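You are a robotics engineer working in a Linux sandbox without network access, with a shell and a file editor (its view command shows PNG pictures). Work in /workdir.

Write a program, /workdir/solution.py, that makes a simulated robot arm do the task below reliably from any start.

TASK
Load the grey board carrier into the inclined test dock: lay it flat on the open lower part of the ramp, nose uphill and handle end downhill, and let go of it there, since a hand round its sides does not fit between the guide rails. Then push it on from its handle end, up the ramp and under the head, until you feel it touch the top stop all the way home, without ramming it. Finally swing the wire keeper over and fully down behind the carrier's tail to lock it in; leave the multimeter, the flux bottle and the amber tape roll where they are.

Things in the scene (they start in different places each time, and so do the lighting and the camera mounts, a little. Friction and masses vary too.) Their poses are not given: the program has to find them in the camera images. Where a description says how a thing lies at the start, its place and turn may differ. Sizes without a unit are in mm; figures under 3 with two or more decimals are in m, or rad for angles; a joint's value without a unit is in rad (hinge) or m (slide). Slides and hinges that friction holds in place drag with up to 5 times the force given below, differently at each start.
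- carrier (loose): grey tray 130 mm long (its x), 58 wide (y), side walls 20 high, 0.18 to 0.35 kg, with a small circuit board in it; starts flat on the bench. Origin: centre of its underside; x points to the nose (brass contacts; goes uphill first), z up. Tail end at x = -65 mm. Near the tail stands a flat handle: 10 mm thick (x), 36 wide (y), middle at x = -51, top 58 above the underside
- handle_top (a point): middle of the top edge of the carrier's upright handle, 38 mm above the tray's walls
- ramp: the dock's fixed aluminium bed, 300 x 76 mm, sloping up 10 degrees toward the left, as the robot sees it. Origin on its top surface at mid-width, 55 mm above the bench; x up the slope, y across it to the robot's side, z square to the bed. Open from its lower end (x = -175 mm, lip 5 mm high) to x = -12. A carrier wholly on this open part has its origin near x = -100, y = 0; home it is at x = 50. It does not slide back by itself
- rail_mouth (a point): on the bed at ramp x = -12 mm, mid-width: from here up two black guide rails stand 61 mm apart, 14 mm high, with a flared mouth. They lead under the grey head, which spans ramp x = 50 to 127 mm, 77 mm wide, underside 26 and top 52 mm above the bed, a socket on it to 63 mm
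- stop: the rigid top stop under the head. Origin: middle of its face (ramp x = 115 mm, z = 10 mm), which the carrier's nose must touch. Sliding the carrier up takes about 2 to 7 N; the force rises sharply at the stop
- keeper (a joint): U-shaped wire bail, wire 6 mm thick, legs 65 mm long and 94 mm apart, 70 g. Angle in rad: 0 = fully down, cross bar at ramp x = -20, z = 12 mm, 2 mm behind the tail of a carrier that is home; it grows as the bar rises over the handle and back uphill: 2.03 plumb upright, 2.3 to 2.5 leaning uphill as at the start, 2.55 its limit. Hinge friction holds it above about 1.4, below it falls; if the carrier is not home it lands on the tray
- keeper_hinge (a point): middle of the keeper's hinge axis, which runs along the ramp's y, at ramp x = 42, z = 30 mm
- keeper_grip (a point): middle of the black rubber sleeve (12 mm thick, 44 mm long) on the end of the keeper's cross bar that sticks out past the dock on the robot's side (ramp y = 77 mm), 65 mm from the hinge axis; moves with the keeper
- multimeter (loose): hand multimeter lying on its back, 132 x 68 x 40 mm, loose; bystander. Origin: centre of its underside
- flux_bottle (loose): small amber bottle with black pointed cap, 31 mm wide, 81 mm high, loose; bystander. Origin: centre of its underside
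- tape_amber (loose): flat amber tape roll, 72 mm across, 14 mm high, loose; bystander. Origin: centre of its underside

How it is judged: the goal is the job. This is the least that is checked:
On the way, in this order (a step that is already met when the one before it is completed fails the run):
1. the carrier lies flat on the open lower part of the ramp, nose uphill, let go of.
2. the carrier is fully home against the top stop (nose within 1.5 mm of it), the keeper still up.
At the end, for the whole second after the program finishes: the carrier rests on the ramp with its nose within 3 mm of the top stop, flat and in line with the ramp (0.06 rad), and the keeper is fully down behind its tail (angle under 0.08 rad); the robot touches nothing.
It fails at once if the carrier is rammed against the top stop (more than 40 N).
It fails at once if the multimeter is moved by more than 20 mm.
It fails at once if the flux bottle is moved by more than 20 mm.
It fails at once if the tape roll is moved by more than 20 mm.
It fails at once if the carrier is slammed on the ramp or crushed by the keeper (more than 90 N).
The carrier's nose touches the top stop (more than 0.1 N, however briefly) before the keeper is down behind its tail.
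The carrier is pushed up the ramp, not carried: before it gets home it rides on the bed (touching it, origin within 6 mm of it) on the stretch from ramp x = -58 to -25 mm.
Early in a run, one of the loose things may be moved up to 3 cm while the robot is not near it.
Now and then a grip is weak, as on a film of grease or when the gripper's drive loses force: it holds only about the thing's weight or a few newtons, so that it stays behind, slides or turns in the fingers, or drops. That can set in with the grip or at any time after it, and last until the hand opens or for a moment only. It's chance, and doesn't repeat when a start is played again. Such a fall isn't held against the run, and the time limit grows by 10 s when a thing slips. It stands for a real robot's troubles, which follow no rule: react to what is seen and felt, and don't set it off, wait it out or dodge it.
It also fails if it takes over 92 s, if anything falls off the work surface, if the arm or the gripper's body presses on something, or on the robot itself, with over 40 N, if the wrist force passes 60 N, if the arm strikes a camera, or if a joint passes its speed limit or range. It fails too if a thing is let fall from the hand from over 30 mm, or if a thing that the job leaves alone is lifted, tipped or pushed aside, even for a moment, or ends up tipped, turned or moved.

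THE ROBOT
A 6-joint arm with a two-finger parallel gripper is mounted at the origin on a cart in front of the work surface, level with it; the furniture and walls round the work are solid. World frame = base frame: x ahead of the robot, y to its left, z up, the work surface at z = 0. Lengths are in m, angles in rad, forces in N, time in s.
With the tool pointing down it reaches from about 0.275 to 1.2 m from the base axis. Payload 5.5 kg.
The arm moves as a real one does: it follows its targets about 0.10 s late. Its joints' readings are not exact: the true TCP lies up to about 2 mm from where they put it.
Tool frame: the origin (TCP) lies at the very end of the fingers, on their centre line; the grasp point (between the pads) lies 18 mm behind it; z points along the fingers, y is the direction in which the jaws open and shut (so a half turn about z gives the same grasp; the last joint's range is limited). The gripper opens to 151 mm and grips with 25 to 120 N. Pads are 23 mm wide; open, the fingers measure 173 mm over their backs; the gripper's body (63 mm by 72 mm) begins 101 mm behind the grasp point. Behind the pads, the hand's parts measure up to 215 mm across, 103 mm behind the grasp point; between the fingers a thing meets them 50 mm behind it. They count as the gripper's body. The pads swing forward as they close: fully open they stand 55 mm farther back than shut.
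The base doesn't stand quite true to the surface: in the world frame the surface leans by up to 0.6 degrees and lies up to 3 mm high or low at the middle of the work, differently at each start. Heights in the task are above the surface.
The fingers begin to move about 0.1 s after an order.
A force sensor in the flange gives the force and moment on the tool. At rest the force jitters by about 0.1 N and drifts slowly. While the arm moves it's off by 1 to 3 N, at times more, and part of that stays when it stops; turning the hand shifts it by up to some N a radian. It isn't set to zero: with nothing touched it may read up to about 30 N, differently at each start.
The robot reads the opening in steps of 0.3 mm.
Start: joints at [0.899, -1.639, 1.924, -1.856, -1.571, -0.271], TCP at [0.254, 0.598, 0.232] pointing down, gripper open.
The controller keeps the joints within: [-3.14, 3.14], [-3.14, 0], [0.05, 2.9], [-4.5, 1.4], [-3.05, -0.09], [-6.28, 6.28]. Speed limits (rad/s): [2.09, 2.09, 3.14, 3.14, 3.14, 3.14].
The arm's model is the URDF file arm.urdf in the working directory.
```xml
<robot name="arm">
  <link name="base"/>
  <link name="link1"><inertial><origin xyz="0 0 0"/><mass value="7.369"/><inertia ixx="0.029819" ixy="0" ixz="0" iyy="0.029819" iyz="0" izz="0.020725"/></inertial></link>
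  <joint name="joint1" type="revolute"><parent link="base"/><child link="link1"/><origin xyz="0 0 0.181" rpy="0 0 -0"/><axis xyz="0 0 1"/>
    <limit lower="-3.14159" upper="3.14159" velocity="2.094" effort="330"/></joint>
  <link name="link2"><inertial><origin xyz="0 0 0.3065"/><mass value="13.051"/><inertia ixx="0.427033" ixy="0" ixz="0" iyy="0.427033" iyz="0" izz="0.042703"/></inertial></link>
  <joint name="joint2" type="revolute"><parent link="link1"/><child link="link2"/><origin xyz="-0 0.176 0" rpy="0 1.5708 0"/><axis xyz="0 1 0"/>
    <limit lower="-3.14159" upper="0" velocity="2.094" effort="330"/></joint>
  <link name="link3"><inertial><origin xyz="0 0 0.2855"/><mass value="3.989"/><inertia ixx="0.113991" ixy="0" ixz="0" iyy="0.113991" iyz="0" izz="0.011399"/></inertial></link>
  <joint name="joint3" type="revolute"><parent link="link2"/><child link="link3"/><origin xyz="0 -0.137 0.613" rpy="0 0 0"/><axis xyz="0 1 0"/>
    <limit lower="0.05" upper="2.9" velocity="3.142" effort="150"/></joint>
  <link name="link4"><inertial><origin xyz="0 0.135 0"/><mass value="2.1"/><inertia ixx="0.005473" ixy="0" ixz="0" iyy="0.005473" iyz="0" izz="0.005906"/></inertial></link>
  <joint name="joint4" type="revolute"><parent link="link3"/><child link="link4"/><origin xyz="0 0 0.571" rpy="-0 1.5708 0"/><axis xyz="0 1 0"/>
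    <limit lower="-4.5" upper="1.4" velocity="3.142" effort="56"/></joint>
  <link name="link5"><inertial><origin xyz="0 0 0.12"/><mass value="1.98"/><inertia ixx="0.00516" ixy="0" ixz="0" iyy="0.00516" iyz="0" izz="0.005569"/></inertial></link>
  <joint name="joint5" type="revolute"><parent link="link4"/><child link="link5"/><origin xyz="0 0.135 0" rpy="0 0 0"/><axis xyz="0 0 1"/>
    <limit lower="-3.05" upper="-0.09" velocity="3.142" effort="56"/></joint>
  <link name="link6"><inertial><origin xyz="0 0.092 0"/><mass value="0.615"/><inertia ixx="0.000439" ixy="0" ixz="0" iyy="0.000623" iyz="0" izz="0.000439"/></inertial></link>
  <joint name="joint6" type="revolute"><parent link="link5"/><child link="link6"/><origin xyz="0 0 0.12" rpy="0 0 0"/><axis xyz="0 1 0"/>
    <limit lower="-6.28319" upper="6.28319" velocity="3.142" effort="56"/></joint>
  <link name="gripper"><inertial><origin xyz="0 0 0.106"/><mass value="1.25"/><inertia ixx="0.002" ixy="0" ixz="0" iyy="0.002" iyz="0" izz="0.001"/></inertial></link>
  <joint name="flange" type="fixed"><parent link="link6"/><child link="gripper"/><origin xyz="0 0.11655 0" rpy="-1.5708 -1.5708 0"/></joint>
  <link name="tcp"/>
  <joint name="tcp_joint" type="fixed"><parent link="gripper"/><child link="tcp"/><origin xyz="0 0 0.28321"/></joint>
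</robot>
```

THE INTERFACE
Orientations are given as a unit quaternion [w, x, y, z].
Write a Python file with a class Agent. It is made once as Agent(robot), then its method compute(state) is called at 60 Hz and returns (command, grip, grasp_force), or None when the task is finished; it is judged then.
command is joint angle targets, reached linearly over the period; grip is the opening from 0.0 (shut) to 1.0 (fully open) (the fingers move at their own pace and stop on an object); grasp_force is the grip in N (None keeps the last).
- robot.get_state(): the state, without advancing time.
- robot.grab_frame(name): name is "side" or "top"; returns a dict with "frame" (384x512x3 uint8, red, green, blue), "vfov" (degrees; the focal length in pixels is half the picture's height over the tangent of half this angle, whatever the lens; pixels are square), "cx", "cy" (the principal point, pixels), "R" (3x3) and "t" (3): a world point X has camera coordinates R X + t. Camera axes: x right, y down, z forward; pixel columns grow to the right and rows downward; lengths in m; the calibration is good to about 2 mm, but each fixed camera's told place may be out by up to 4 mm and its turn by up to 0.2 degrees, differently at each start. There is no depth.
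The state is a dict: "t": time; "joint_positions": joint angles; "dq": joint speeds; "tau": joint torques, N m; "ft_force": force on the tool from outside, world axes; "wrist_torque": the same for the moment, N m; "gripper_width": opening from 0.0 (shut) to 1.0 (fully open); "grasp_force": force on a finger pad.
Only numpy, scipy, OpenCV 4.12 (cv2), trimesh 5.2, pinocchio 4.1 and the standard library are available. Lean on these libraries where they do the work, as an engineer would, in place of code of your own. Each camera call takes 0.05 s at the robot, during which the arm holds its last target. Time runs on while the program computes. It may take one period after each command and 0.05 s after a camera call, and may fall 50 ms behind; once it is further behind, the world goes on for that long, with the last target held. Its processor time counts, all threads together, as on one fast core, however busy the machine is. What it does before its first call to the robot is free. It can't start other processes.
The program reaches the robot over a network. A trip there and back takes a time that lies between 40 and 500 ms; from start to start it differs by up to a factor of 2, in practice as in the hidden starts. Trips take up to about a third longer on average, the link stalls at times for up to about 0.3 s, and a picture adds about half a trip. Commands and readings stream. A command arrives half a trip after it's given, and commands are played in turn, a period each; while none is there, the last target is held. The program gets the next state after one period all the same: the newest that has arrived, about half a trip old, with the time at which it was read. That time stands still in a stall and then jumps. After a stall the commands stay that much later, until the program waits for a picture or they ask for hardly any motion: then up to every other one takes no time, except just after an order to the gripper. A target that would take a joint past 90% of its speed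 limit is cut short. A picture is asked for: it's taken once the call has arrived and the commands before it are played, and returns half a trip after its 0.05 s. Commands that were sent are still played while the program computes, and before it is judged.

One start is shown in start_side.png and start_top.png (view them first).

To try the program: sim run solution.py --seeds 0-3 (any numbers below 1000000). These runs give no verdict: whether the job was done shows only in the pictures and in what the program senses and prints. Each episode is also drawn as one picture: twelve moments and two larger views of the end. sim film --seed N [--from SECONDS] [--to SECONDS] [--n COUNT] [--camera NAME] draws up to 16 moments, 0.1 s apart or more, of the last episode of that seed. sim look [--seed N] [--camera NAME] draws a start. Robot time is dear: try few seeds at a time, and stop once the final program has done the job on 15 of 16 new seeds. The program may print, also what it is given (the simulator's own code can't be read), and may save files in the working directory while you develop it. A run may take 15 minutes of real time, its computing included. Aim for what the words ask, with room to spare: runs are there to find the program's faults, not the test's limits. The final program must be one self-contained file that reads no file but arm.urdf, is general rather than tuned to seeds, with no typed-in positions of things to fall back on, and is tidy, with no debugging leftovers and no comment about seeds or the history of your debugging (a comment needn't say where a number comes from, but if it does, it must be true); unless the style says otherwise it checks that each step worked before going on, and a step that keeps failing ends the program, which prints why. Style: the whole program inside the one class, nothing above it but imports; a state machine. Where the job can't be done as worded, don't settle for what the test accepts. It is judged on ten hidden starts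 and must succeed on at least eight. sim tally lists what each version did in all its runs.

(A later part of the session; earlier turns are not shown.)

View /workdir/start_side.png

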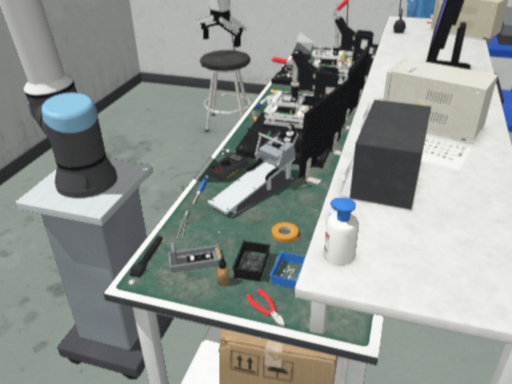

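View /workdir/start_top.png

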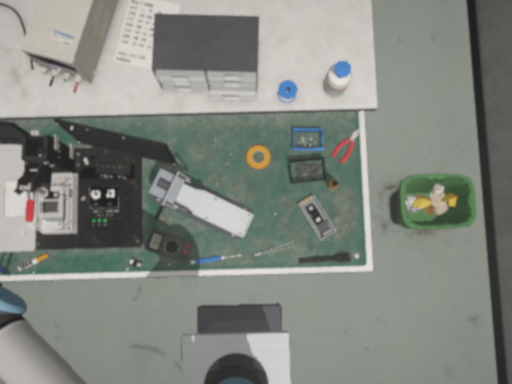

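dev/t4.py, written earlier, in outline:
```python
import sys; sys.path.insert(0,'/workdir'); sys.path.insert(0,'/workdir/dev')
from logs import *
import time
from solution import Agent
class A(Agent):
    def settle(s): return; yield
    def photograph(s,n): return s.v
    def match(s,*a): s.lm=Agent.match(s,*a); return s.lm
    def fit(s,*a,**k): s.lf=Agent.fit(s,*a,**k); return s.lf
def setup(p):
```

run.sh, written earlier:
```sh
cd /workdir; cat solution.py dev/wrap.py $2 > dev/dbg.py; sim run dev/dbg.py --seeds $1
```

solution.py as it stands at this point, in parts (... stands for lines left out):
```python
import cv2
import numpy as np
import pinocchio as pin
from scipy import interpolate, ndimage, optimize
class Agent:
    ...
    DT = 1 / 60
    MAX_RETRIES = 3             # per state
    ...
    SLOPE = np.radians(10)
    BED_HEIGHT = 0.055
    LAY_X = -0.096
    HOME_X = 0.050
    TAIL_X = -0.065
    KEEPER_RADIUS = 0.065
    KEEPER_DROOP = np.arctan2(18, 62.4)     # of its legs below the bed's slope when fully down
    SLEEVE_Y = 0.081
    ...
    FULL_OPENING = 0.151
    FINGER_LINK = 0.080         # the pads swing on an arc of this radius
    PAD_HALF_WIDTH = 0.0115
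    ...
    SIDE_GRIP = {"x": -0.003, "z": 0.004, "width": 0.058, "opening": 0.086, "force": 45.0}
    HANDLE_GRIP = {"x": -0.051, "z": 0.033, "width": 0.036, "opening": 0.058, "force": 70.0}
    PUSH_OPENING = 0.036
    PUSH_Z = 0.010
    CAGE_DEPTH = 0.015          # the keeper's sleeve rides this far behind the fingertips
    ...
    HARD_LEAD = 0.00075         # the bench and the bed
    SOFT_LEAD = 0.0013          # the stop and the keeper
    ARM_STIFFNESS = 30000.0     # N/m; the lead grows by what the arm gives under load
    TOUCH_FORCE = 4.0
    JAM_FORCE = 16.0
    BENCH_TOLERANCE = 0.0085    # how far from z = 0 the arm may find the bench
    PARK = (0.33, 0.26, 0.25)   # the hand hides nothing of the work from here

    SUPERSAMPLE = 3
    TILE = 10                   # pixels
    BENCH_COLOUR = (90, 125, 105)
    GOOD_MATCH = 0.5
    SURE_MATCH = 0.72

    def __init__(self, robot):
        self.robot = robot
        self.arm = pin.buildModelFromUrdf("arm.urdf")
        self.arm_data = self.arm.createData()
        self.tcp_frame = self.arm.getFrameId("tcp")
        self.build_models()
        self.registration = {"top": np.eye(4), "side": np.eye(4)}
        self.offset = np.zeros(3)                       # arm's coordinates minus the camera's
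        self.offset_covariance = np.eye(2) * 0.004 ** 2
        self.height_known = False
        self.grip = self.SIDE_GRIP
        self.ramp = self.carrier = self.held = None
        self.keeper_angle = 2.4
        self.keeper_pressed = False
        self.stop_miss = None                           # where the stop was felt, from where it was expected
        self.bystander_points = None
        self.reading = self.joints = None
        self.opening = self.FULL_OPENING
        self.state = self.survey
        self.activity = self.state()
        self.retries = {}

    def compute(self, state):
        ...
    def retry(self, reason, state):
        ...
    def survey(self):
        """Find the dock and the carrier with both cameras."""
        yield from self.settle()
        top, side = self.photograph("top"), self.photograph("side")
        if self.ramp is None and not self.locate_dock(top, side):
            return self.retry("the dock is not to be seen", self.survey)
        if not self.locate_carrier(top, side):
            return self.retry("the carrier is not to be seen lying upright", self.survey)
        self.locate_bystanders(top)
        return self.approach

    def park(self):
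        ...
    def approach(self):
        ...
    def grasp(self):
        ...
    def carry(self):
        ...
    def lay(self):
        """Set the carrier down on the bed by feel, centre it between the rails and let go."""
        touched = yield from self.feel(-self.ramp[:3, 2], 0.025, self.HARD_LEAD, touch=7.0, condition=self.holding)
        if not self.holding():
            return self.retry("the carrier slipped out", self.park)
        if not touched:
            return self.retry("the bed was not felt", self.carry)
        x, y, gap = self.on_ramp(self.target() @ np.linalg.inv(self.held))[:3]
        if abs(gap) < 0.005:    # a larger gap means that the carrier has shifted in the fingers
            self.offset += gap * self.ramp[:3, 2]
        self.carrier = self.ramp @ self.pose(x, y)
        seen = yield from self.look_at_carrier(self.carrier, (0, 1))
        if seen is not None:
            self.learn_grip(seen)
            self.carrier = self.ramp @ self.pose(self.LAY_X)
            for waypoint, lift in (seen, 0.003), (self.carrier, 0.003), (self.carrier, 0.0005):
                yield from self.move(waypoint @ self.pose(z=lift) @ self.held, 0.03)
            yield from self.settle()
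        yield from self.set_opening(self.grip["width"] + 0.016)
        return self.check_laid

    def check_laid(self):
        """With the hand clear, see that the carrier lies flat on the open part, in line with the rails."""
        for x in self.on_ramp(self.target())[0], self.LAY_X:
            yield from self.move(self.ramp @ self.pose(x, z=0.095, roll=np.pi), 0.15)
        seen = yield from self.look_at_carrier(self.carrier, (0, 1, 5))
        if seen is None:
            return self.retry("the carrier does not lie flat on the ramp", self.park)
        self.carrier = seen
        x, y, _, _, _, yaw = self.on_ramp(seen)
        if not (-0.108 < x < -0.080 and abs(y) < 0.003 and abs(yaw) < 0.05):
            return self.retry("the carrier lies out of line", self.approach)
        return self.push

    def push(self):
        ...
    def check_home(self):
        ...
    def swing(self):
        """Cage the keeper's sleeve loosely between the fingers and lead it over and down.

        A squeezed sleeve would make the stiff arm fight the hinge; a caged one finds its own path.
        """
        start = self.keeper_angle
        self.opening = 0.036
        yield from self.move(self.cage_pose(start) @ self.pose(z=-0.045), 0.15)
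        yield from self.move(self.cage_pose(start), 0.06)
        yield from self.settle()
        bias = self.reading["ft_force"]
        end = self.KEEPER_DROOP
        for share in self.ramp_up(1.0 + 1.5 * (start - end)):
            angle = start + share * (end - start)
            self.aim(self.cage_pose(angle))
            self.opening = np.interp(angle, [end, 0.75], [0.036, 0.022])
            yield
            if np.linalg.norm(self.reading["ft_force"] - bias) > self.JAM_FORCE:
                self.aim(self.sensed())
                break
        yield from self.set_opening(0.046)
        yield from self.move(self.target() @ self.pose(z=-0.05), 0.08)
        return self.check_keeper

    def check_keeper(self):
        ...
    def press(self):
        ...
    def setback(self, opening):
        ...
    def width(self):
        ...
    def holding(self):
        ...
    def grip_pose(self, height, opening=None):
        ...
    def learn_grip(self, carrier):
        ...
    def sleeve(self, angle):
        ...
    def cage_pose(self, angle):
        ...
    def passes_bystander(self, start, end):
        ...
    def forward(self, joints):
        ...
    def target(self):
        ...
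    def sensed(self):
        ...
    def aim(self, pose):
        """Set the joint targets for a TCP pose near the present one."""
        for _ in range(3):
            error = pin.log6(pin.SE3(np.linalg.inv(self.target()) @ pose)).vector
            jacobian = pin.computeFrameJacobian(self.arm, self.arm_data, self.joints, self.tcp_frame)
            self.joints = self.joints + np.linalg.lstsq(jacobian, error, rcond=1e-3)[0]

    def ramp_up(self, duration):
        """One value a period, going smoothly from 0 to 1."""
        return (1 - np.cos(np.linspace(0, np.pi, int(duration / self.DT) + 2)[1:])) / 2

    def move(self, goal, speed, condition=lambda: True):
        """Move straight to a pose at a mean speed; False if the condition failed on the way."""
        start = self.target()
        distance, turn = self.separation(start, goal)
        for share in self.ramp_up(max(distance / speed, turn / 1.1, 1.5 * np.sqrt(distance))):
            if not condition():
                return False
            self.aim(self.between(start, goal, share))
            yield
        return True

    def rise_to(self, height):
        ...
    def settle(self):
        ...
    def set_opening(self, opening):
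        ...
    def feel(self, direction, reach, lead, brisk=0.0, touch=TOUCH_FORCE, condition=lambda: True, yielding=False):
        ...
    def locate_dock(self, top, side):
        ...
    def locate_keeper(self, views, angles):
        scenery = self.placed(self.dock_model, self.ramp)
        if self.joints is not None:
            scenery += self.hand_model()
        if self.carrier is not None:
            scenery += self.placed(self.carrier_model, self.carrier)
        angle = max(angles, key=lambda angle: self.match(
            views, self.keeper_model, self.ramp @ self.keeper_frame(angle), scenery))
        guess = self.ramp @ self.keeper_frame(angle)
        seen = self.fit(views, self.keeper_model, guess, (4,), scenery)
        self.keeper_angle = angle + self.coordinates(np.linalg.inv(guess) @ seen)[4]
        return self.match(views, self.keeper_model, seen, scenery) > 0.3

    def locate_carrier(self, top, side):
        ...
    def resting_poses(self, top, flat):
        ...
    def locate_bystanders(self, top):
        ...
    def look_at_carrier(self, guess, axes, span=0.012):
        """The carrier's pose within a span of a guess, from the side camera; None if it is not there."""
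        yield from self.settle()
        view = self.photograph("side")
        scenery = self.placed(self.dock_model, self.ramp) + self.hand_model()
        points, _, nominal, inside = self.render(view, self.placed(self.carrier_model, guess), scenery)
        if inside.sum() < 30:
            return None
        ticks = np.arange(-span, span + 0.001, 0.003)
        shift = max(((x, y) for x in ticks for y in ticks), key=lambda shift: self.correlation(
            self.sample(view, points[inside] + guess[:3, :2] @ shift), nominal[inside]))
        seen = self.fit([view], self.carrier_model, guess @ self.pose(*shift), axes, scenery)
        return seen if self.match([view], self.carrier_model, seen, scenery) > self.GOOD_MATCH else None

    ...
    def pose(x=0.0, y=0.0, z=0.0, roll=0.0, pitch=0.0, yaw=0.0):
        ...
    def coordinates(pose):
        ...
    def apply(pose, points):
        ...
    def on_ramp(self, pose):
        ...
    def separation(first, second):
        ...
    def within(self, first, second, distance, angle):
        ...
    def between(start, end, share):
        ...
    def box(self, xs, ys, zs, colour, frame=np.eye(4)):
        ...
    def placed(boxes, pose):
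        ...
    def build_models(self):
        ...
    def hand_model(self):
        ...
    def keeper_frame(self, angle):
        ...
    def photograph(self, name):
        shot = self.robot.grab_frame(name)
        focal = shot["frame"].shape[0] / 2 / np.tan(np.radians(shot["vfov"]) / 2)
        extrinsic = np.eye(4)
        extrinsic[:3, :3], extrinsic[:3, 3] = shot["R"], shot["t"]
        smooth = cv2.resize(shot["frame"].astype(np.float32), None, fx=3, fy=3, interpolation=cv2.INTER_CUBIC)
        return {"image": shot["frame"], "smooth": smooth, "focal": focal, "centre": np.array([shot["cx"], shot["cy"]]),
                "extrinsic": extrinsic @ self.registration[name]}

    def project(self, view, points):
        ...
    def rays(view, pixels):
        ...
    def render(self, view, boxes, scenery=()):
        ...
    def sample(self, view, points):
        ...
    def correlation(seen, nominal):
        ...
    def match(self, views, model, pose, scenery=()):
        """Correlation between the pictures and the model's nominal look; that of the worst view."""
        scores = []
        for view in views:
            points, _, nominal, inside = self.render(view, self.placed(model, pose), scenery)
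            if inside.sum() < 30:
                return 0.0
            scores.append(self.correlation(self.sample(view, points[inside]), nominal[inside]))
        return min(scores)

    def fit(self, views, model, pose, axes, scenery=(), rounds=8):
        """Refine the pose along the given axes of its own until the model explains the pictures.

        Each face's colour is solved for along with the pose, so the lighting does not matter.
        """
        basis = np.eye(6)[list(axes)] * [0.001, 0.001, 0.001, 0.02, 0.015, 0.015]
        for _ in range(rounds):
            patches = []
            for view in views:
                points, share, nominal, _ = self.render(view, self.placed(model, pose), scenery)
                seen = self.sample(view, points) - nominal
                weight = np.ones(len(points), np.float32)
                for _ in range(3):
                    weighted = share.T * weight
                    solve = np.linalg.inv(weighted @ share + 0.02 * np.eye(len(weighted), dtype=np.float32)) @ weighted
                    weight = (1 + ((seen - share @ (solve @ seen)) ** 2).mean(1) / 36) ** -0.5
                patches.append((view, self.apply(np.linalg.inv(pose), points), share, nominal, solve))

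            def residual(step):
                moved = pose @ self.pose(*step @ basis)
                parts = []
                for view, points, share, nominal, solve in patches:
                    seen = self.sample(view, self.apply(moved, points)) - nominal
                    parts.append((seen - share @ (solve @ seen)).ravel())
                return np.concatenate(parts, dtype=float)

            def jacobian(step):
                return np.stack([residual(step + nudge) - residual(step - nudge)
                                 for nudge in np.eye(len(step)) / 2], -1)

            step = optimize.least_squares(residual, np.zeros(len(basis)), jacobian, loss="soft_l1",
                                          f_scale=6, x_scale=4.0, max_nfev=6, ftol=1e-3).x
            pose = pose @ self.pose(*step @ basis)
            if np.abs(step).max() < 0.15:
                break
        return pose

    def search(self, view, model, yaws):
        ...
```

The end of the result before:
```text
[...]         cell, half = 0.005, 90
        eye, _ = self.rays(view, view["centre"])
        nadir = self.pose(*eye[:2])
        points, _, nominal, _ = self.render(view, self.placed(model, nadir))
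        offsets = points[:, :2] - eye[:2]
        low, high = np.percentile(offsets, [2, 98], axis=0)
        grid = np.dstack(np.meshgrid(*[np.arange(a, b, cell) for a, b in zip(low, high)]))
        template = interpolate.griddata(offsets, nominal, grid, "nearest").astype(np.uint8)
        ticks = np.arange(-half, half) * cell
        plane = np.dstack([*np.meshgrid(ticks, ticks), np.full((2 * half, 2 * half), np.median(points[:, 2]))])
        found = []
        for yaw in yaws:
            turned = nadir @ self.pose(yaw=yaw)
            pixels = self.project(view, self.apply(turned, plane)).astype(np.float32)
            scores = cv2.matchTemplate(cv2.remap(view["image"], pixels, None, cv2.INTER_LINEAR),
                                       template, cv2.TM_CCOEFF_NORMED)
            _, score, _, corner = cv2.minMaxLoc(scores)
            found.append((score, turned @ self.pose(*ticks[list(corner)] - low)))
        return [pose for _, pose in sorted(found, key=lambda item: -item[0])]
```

```bash
cd /workdir; python - <<'E'
s=open('solution.py').read()
def rep(a,b):
    global s
    assert s.count(a)==1,(s.count(a),a); s=s.replace(a,b)
rep("abs(y) < 0.003 and","abs(y) < 0.004 and")
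rep('''                seen = self.sample(view, points) - nominal
                weight''','''                if len(points) < self.MIN_PIXELS:
                    return pose
                seen = self.sample(view, points) - nominal
                weight''')
s=s.replace("inside.sum() < 30","inside.sum() < self.MIN_PIXELS")
rep("    SUPERSAMPLE = 3\n","    # Vision.\n    SUPERSAMPLE = 3\n    MIN_PIXELS = 30\n")
rep('''            yield from self.settle()
        yield from self.set_opening(self.grip["width"] + 0.016)''','''            yield from self.settle()
        if not self.holding():
            return self.retry("the carrier slipped out", self.park)
        yield from self.set_opening(self.grip["width"] + 0.016)''')
rep('''        scenery = self.placed(self.dock_model, self.ramp)
        if self.joints is not None:
            scenery += self.hand_model()
''','''        """Find the keeper's angle, starting from the likeliest of the given ones."""
        scenery = self.placed(self.dock_model, self.ramp) + self.hand_model()
''')
rep('''        return {"image": shot["frame"], "smooth": smooth, "focal": focal, "centre": np.array([shot["cx"], shot["cy"]]),
                "extrinsic"''','''        return {"image": shot["frame"], "smooth": smooth, "focal": focal,
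                "centre": np.array([shot["cx"], shot["cy"]]), "extrinsic"''')
rep("self.keeper_angle = 2.4\n","self.keeper_angle = None\n")
rep('''        """Set the joint targets''','''        """Set the joint targets''')
rep("def ramp_up","def ease"); s=s.replace("self.ramp_up(","self.ease(")
open('solution.py','w').write(s)
E
awk 'length>120' solution.py; sed -n 296,470p solution.py; sim run solution.py --seeds 100-107
```

```text
        return self.check_keeper

    # ------------------------------------------------------------------ the hand and the work

    def setback(self, opening):
        """How far behind the TCP the fingertips stand at an opening."""
        return self.FINGER_LINK - np.sqrt(self.FINGER_LINK ** 2 - (opening / 2) ** 2)

    def width(self):
        return self.reading["gripper_width"] * self.FULL_OPENING

    def holding(self):
        return -0.007 < self.width() - self.grip["width"] < 0.004

    def grip_pose(self, height, opening=None):
        """The TCP's pose that has the fingertips at a height over the carrier's underside.

        That holds at the given opening, or else once they have closed on it.
        """
        sink = self.setback(opening or self.grip["width"])
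        return self.carrier @ self.pose(self.grip["x"], z=height - sink, roll=np.pi)

    def learn_grip(self, carrier):
        """A gripped carrier is centred on the TCP, so any gap seen between them is the arm's offset."""
        across = carrier[:2, 1]
        gap = carrier[:3, 1] @ (self.target() - carrier)[:3, 3]
        spread = self.offset_covariance @ across
        gain = spread / (across @ spread + 0.001 ** 2)
        self.offset[:2] += gain * gap
        self.offset_covariance += np.eye(2) * 0.001 ** 2 - np.outer(gain, spread)
        self.carrier = carrier
        self.held = np.linalg.inv(carrier) @ self.target()

    def sleeve(self, angle):
        """Where the fingers meet the keeper's sleeve, in the ramp's frame."""
        return self.apply(self.keeper_frame(angle), np.array([-self.KEEPER_RADIUS, self.SLEEVE_Y, 0.0]))

    def cage_pose(self, angle):
        """The TCP's pose round the sleeve, the hand leaning with the keeper's legs as far as is safe."""
        lean = np.interp(angle, [0.9, 2.55], np.radians([35, -22]))
        return (self.ramp @ self.pose(*self.sleeve(angle), pitch=-lean)
                @ self.pose(z=-self.CAGE_DEPTH, roll=np.pi, yaw=-np.pi / 2))

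    def passes_bystander(self, start, end):
        """Whether the carrier and the fingers would come near a tall bystander between two poses."""
        for share in np.linspace(0, 1, 12):
            local = self.apply(np.linalg.inv(self.between(start, end, share)), self.bystander_points)
            if (np.abs(local[:, :2]) < (0.095, 0.08)).all(1).any():
                return True
        return False

    # ------------------------------------------------------------------ motion

    def forward(self, joints):
        pin.framesForwardKinematics(self.arm, self.arm_data, np.asarray(joints, float))
        return self.pose(*-self.offset) @ self.arm_data.oMf[self.tcp_frame].homogeneous

    def target(self):
        return self.forward(self.joints)

    def sensed(self):
        return self.forward(self.reading["joint_positions"])

    def aim(self, pose):
        """Set the joint targets for a TCP pose near the present one."""
        for _ in range(3):
            error = pin.log6(pin.SE3(np.linalg.inv(self.target()) @ pose)).vector
            jacobian = pin.computeFrameJacobian(self.arm, self.arm_data, self.joints, self.tcp_frame)
            self.joints = self.joints + np.linalg.lstsq(jacobian, error, rcond=1e-3)[0]

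    def ease(self, duration):
        """One value a period, going smoothly from 0 to 1."""
        return (1 - np.cos(np.linspace(0, np.pi, int(duration / self.DT) + 2)[1:])) / 2

    def move(self, goal, speed, condition=lambda: True):
        """Move straight to a pose at a mean speed; False if the condition failed on the way."""
        start = self.target()
        distance, turn = self.separation(start, goal)
        for share in self.ease(max(distance / speed, turn / 1.1, 1.5 * np.sqrt(distance))):
            if not condition():
                return False
            self.aim(self.between(start, goal, share))
            yield
        return True

    def rise_to(self, height):
        start = self.target()
        yield from self.move(self.pose(z=max(height - start[2, 3], 0.0)) @ start, 0.18)

    def settle(self):
        """Wait until the arm is seen to stand at its target."""
        for _ in range(90):
            yield
            if (self.separation(self.sensed(), self.target())[0] < 0.001
                    and np.abs(self.reading["dq"]).max() < 0.01):
                return

    def set_opening(self, opening):
        """Order an opening and wait until the fingers have reached it or stopped on something."""
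        self.opening = opening
        began = since = self.reading["t"]
        first = width = self.width()
        while abs(self.width() - opening) > 0.002 and self.reading["t"] - began < 2.0:
            yield
            if abs(self.width() - width) > 0.0005:
                width, since = self.width(), self.reading["t"]
            elif abs(width - first) > 0.002 and self.reading["t"] - since > 0.2:
                return

    def feel(self, direction, reach, lead, brisk=0.0, touch=TOUCH_FORCE, condition=lambda: True, yielding=False):
        """Advance until something is touched and stay there; False if nothing is within reach.

        The first `brisk` metres are expected to be clear. A yielding hand, for pushing, lets a steady
        drag pass and gives way to forces across its path.
        """
        yield from self.settle()
        start, origin = self.target(), self.sensed()[:3, 3]
        bias = self.reading["ft_force"]
        top_speed = 24 * lead
        travel, speed, drag, aside = 0.0, 0.0, 0.0, np.zeros(3)
        for _ in range(int(15 / self.DT)):
            force = self.reading["ft_force"] - bias
            resistance = -force @ direction
            done = (self.sensed()[:3, 3] - origin) @ direction
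            creeping = done > brisk - lead
            if resistance > (drag + touch if creeping or not yielding else self.JAM_FORCE):
                self.aim(self.pose(*aside + direction * (done - 0.0002)) @ start)
                return True
            if travel >= reach or not condition():
                break
            if yielding:
                drag += (resistance - drag) * self.DT / (6.0 if creeping else 0.3)
                across = force + resistance * direction
                aside += 0.0003 * self.DT * (across - np.clip(across, -3.0, 3.0))
            speed = min(speed + 0.1 * self.DT, top_speed, 4 * max(lead, brisk - travel))
            limit = max(min(brisk, done + 0.4 * top_speed), done + lead + max(resistance, 0.0) / self.ARM_STIFFNESS)
            travel = max(travel, min(travel + speed * self.DT, limit))
            self.aim(self.pose(*aside + direction * travel) @ start)
            yield
        return False

    # ------------------------------------------------------------------ finding things

    def locate_dock(self, top, side):
        """Find the ramp and the keeper, and register the side camera to the top one."""
        slope = self.pose(z=self.BED_HEIGHT, pitch=-self.SLOPE)
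        model = self.placed(self.dock_model, slope) + self.placed(self.keeper_model, slope @ self.keeper_frame(2.4))
        base = self.search(top, model, np.radians(np.arange(30, 151, 6)))[0]
        base = self.fit([top], model, base, (0, 1, 5))
        self.registration["side"] = self.fit([side], model, base, (0, 1)) @ np.linalg.inv(base)
        side["extrinsic"] = side["extrinsic"] @ self.registration["side"]
        base = self.fit([top, side], model, base, (0, 1, 2, 4, 5), rounds=2)
        if self.match([top, side], model, base) < self.GOOD_MATCH:
            self.registration["side"] = np.eye(4)
            return False
        self.ramp = base @ slope
        self.locate_keeper([top, side], [2.3, 2.4, 2.5])
        return True

    def locate_keeper(self, views, angles):
        """Find the keeper's angle, starting from the likeliest of the given ones."""
        scenery = self.placed(self.dock_model, self.ramp) + self.hand_model()
        if self.carrier is not None:
            scenery += self.placed(self.carrier_model, self.carrier)
        angle = max(angles, key=lambda angle: self.match(
            views, self.keeper_model, self.ramp @ self.keeper_frame(angle), scenery))
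        guess = self.ramp @ self.keeper_frame(angle)
        seen = self.fit(views, self.keeper_model, guess, (4,), scenery)
        self.keeper_angle = angle + self.coordinates(np.linalg.inv(guess) @ seen)[4]
        return self.match(views, self.keeper_model, seen, scenery) > 0.3

    def locate_carrier(self, top, side):
        """Find the carrier on the bench, on the ramp, or with one end on each."""
        dock = self.placed(self.dock_model, self.ramp)
        best, tried = self.GOOD_MATCH, []
seed 100: ran (56.74 s, 3.78 s of it while the program computed)
  peaks (forces smoothed over 0.04 s; joint_speed as a share of its limit): {'wrist_N': 20.82, 'joint_speed': 0.71}
  printed:
    Done at 54.8 s: the carrier is home and the keeper is down.
seed 101: ran (52.96 s, 4.42 s of it while the program computed)
  peaks (forces smoothed over 0.04 s; joint_speed as a share of its limit): {'wrist_N': 21.17, 'joint_speed': 0.71}
  printed:
    Done at 51.1 s: the carrier is home and the keeper is down.
seed 102: ran (52.84 s, 3.7 s of it while the program computed)
  peaks (forces smoothed over 0.04 s; joint_speed as a share of its limit): {'wrist_N': 18.57, 'joint_speed': 0.72}
  printed:
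    Done at 51.0 s: the carrier is home and the keeper is down.
seed 103: ran (54.07 s, 3.27 s of it while the program computed)
  peaks (forces smoothed over 0.04 s; joint_speed as a share of its limit): {'wrist_N': 16.31, 'joint_speed': 0.71}
  printed:
    Done at 52.3 s: the carrier is home and the keeper is down.
seed 104: ran (66.71 s, 2.92 s of it while the program computed)
  peaks (forces smoothed over 0.04 s; joint_speed as a share of its limit): {'wrist_N': 18.62, 'joint_speed': 0.72}
  printed:
    48.6 s, 'press': the keeper was not felt to be fully down; going to 'check_keeper'.
    54.5 s, 'press': the keeper was not felt to be fully down; going to 'check_keeper'.
    59.9 s, 'press': the keeper was not felt to be fully down; going to 'check_keeper'.
    Giving up in 'press': the keeper was not felt to be fully down.
seed 105: ran (54.5 s, 3.09 s of it while the program computed)
  peaks (forces smoothed over 0.04 s; joint_speed as a share of its limit): {'wrist_N': 19.82, 'joint_speed': 0.71}
  printed:
    Done at 52.6 s: the carrier is home and the keeper is down.
seed 106: ran (10.77 s, 6.95 s of it while the program computed)
  peaks (forces smoothed over 0.04 s; joint_speed as a share of its limit): {'wrist_N': 0.04, 'joint_speed': 0.0}
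  printed:
    0.0 s, 'survey': the carrier is not to be seen lying upright; going to 'survey'.
    3.4 s, 'survey': the carrier is not to be seen lying upright; going to 'survey'.
    5.5 s, 'survey': the carrier is not to be seen lying upright; going to 'survey'.
    Giving up in 'survey': the carrier is not to be seen lying upright.
seed 107: ran (52.54 s, 2.77 s of it while the program computed)
  peaks (forces smoothed over 0.04 s; joint_speed as a share of its limit): {'wrist_N': 18.63, 'joint_speed': 0.71}
  printed:
    Done at 50.8 s: the carrier is home and the keeper is down.
seed 100 drawn, picture: /workdir/pics/film_43_100.png
seed 101 drawn, picture: /workdir/pics/film_43_101.png
seed 102 drawn, picture: /workdir/pics/film_43_102.png
seed 103 drawn, picture: /workdir/pics/film_43_103.png
seed 104 drawn, picture: /workdir/pics/film_43_104.png
seed 105 drawn, picture: /workdir/pics/film_43_105.png
seed 106 drawn, picture: /workdir/pics/film_43_106.png
seed 107 drawn, picture: /workdir/pics/film_43_107.png
8 run
```

```bash
cd /workdir; sh dev/run.sh 104; sh dev/run.sh 106
```

View /workdir/pics/film_43_104.png

View /workdir/pics/film_43_106.png

```text
seed 104: ran (52.14 s, 2.74 s of it while the program computed)
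  peaks (forces smoothed over 0.04 s; joint_speed as a share of its limit): {'wrist_N': 18.89, 'joint_speed': 0.72}
  printed:
    log 3afa
    0.0 survey off [0. 0. 0.] w151.1
         keeper 2.431 m0.83
         carrier True [92.5 75.8] [ 471.3 -299.    -1.3    0.    -0.    21.7] [-333.2  -92.2   -1.3   -5.9    7.5  -38.6]
    0.0 approach off [0. 0. 0.] w151.1
         look m0.86 d [-24.5  -5.9   0.    0.   -0.    0.1] ramp [-355.7  -81.7    2.5   -5.9    7.5  -38.5]
         look m0.79 d [-0.3 -0.3  0.   0.  -0.   0.1] ramp [-356.2  -81.7    2.6   -5.9    7.5  -38.5]
    6.9 grasp off [0. 0. 0.] w86.0
         feel True 4.0s [-360.2  -79.9   -9.8]
         look m0.89 d [0.5 2.2 0.  0.  0.  0. ] ramp [-354.   -80.3    2.2   -5.9    7.5  -38.5]
    13.2 carry off [ 0.8 -2.  -0.3] w56.5
    16.0 lay off [ 0.8 -2.  -0.3] w56.5
         feel True 6.4s [-99.5  -0.1  -2.4]
         look m0.66 d [-1.1  1.6  0.  -0.  -0.   0. ] ramp [-97.1   1.6   0.   -0.   -0.    0. ]
    23.5 check_laid off [ 2.9 -1.3 -1.2] w73.5
         look m0.80 d [-0.8  0.1  0.   0.   0.  -0.7] ramp [-96.8   0.1   0.    0.    0.   -0.7]
    24.5 push off [ 2.9 -1.3 -1.2] w74.0
         feel True 8.2s [-24.3   0.1   7.9]
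    35.2 check_home off [ 2.9 -1.3 -1.2] w36.1
         look m0.91 d [ 0.3 -0.1  0.  -0.  -0.   0. ] ramp [50.3 -0.1  0.  -0.  -0.   0. ]
    35.5 swing off [ 4.   0.5 -0.9] w36.1
    43.5 check_keeper off [ 4.   0.5 -0.9] w46.0
         keeper 0.507 m0.96
    44.7 press off [ 4.   0.5 -0.9] w46.0
         feel True 2.9s [-22.4  81.   18.5]
    49.4 check_keeper off [ 4.   0.5 -0.9] w-0.0
         keeper -0.033 m0.93
    Done at 50.3 s: the carrier is home and the keeper is down.
    50.3 end off [ 4.   0.5 -0.9] w-0.0
seed 104 drawn, picture: /workdir/pics/film_44_104.png
1 run
seed 106: ran (12.14 s, 8.53 s of it while the program computed)
  peaks (forces smoothed over 0.04 s; joint_speed as a share of its limit): {'wrist_N': 0.04, 'joint_speed': 0.0}
  printed:
    log 6990
    0.0 survey off [0. 0. 0.] w151.1
         keeper 2.280 m0.69
         carrier False [ 35.1  13.2 -12.1  -5.3  17.2  -3.7] False False
    0.0 s, 'survey': the carrier is not to be seen lying upright; going to 'survey'.
         carrier False [ 33.3  13.  -12.4  -4.9  16.6  -1.4] False False
    3.7 s, 'survey': the carrier is not to be seen lying upright; going to 'survey'.
         carrier False [ 32.9  13.2 -12.4  -4.   18.2  -5. ] False False
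    5.9 s, 'survey': the carrier is not to be seen lying upright; going to 'survey'.
         carrier False [ 32.5  12.9 -12.   -4.3  10.8  -3. ] False False
    Giving up in 'survey': the carrier is not to be seen lying upright.
    8.2 end off [0. 0. 0.] w151.1
seed 106 drawn, picture: /workdir/pics/film_45_106.png
1 run
```

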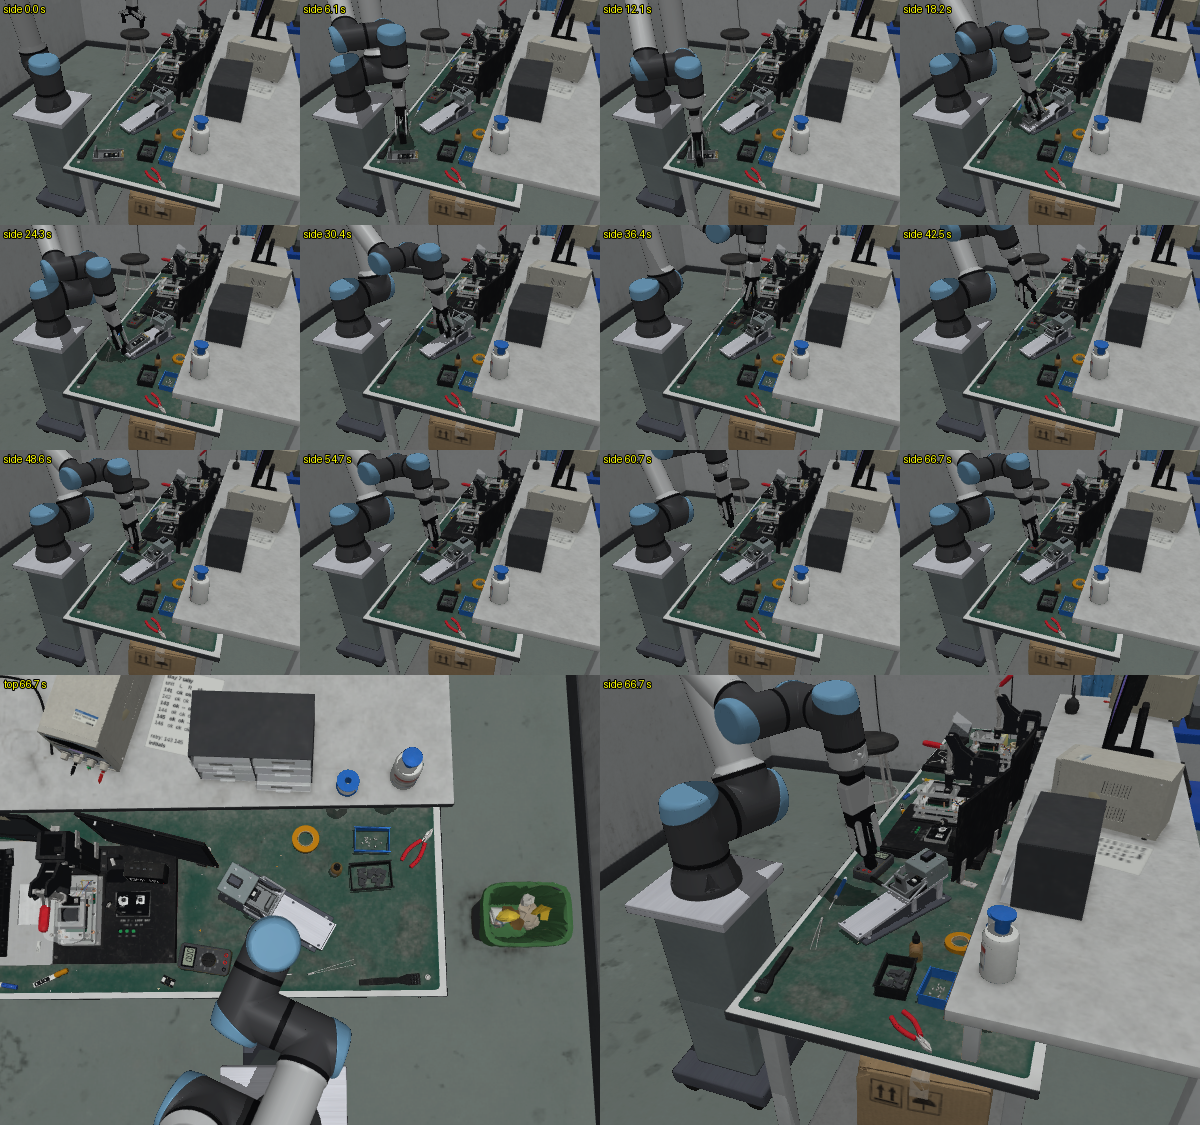

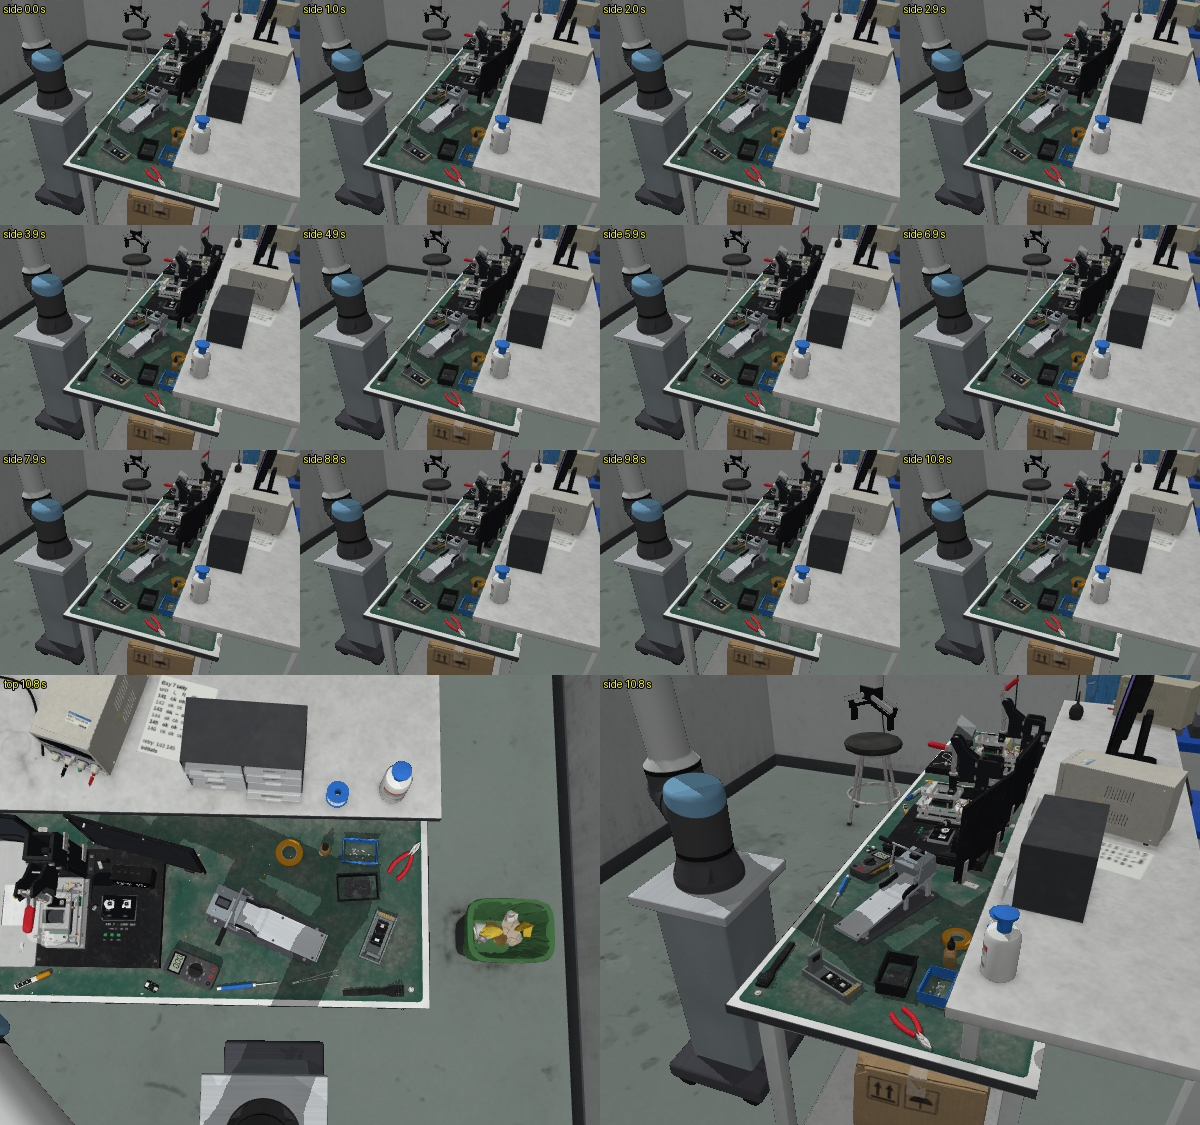

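```bash
cd /workdir; cat > dev/t7.py <<'E'
from t4 import *
def wire(a,v,pose,z=5):
    c=a.project(v,a.apply(pose,np.array([-.025,0,0.01]))).astype(int); x0,y0=c-[70,55]
    im=cv2.resize(v['image'][y0:y0+110,x0:x0+140],None,fx=z,fy=z,interpolation=cv2.INTER_CUBIC)
    for P in ([(-179,-38,0),(50,-38,0),(50,38,0),(-179,38,0)],[(50,-38,52),(127,-38,52),(127,38,52),(50,38,52)]):
        u=(a.project(v,a.apply(pose,np.array(P)/1e3))-[x0,y0]+.5)*z; cv2.polylines(im,[u.astype(np.int32)],True,(255,0,0),1)
    return im
if __name__=='__main__':
    S,P=read('6990'); t=setup(P[2]); s=setup(P[3]); print(t.coordinates(t.ramp)*U, t.coordinates(np.linalg.inv(P[1][3]['extrinsic'])@P[3][3]['extrinsic'])*U)
    cv2.imwrite('/tmp/a.png',np.hstack([wire(t,t.v,t.ramp),wire(s,s.v,s.ramp)])[...,::-1])
E
python dev/t7.py
```

View /tmp/a.png

```text
[534.9  26.8  54.9  -0.  -10.8  67.8] [  2.5 -13.6   0.    0.    0.    0. ]
```

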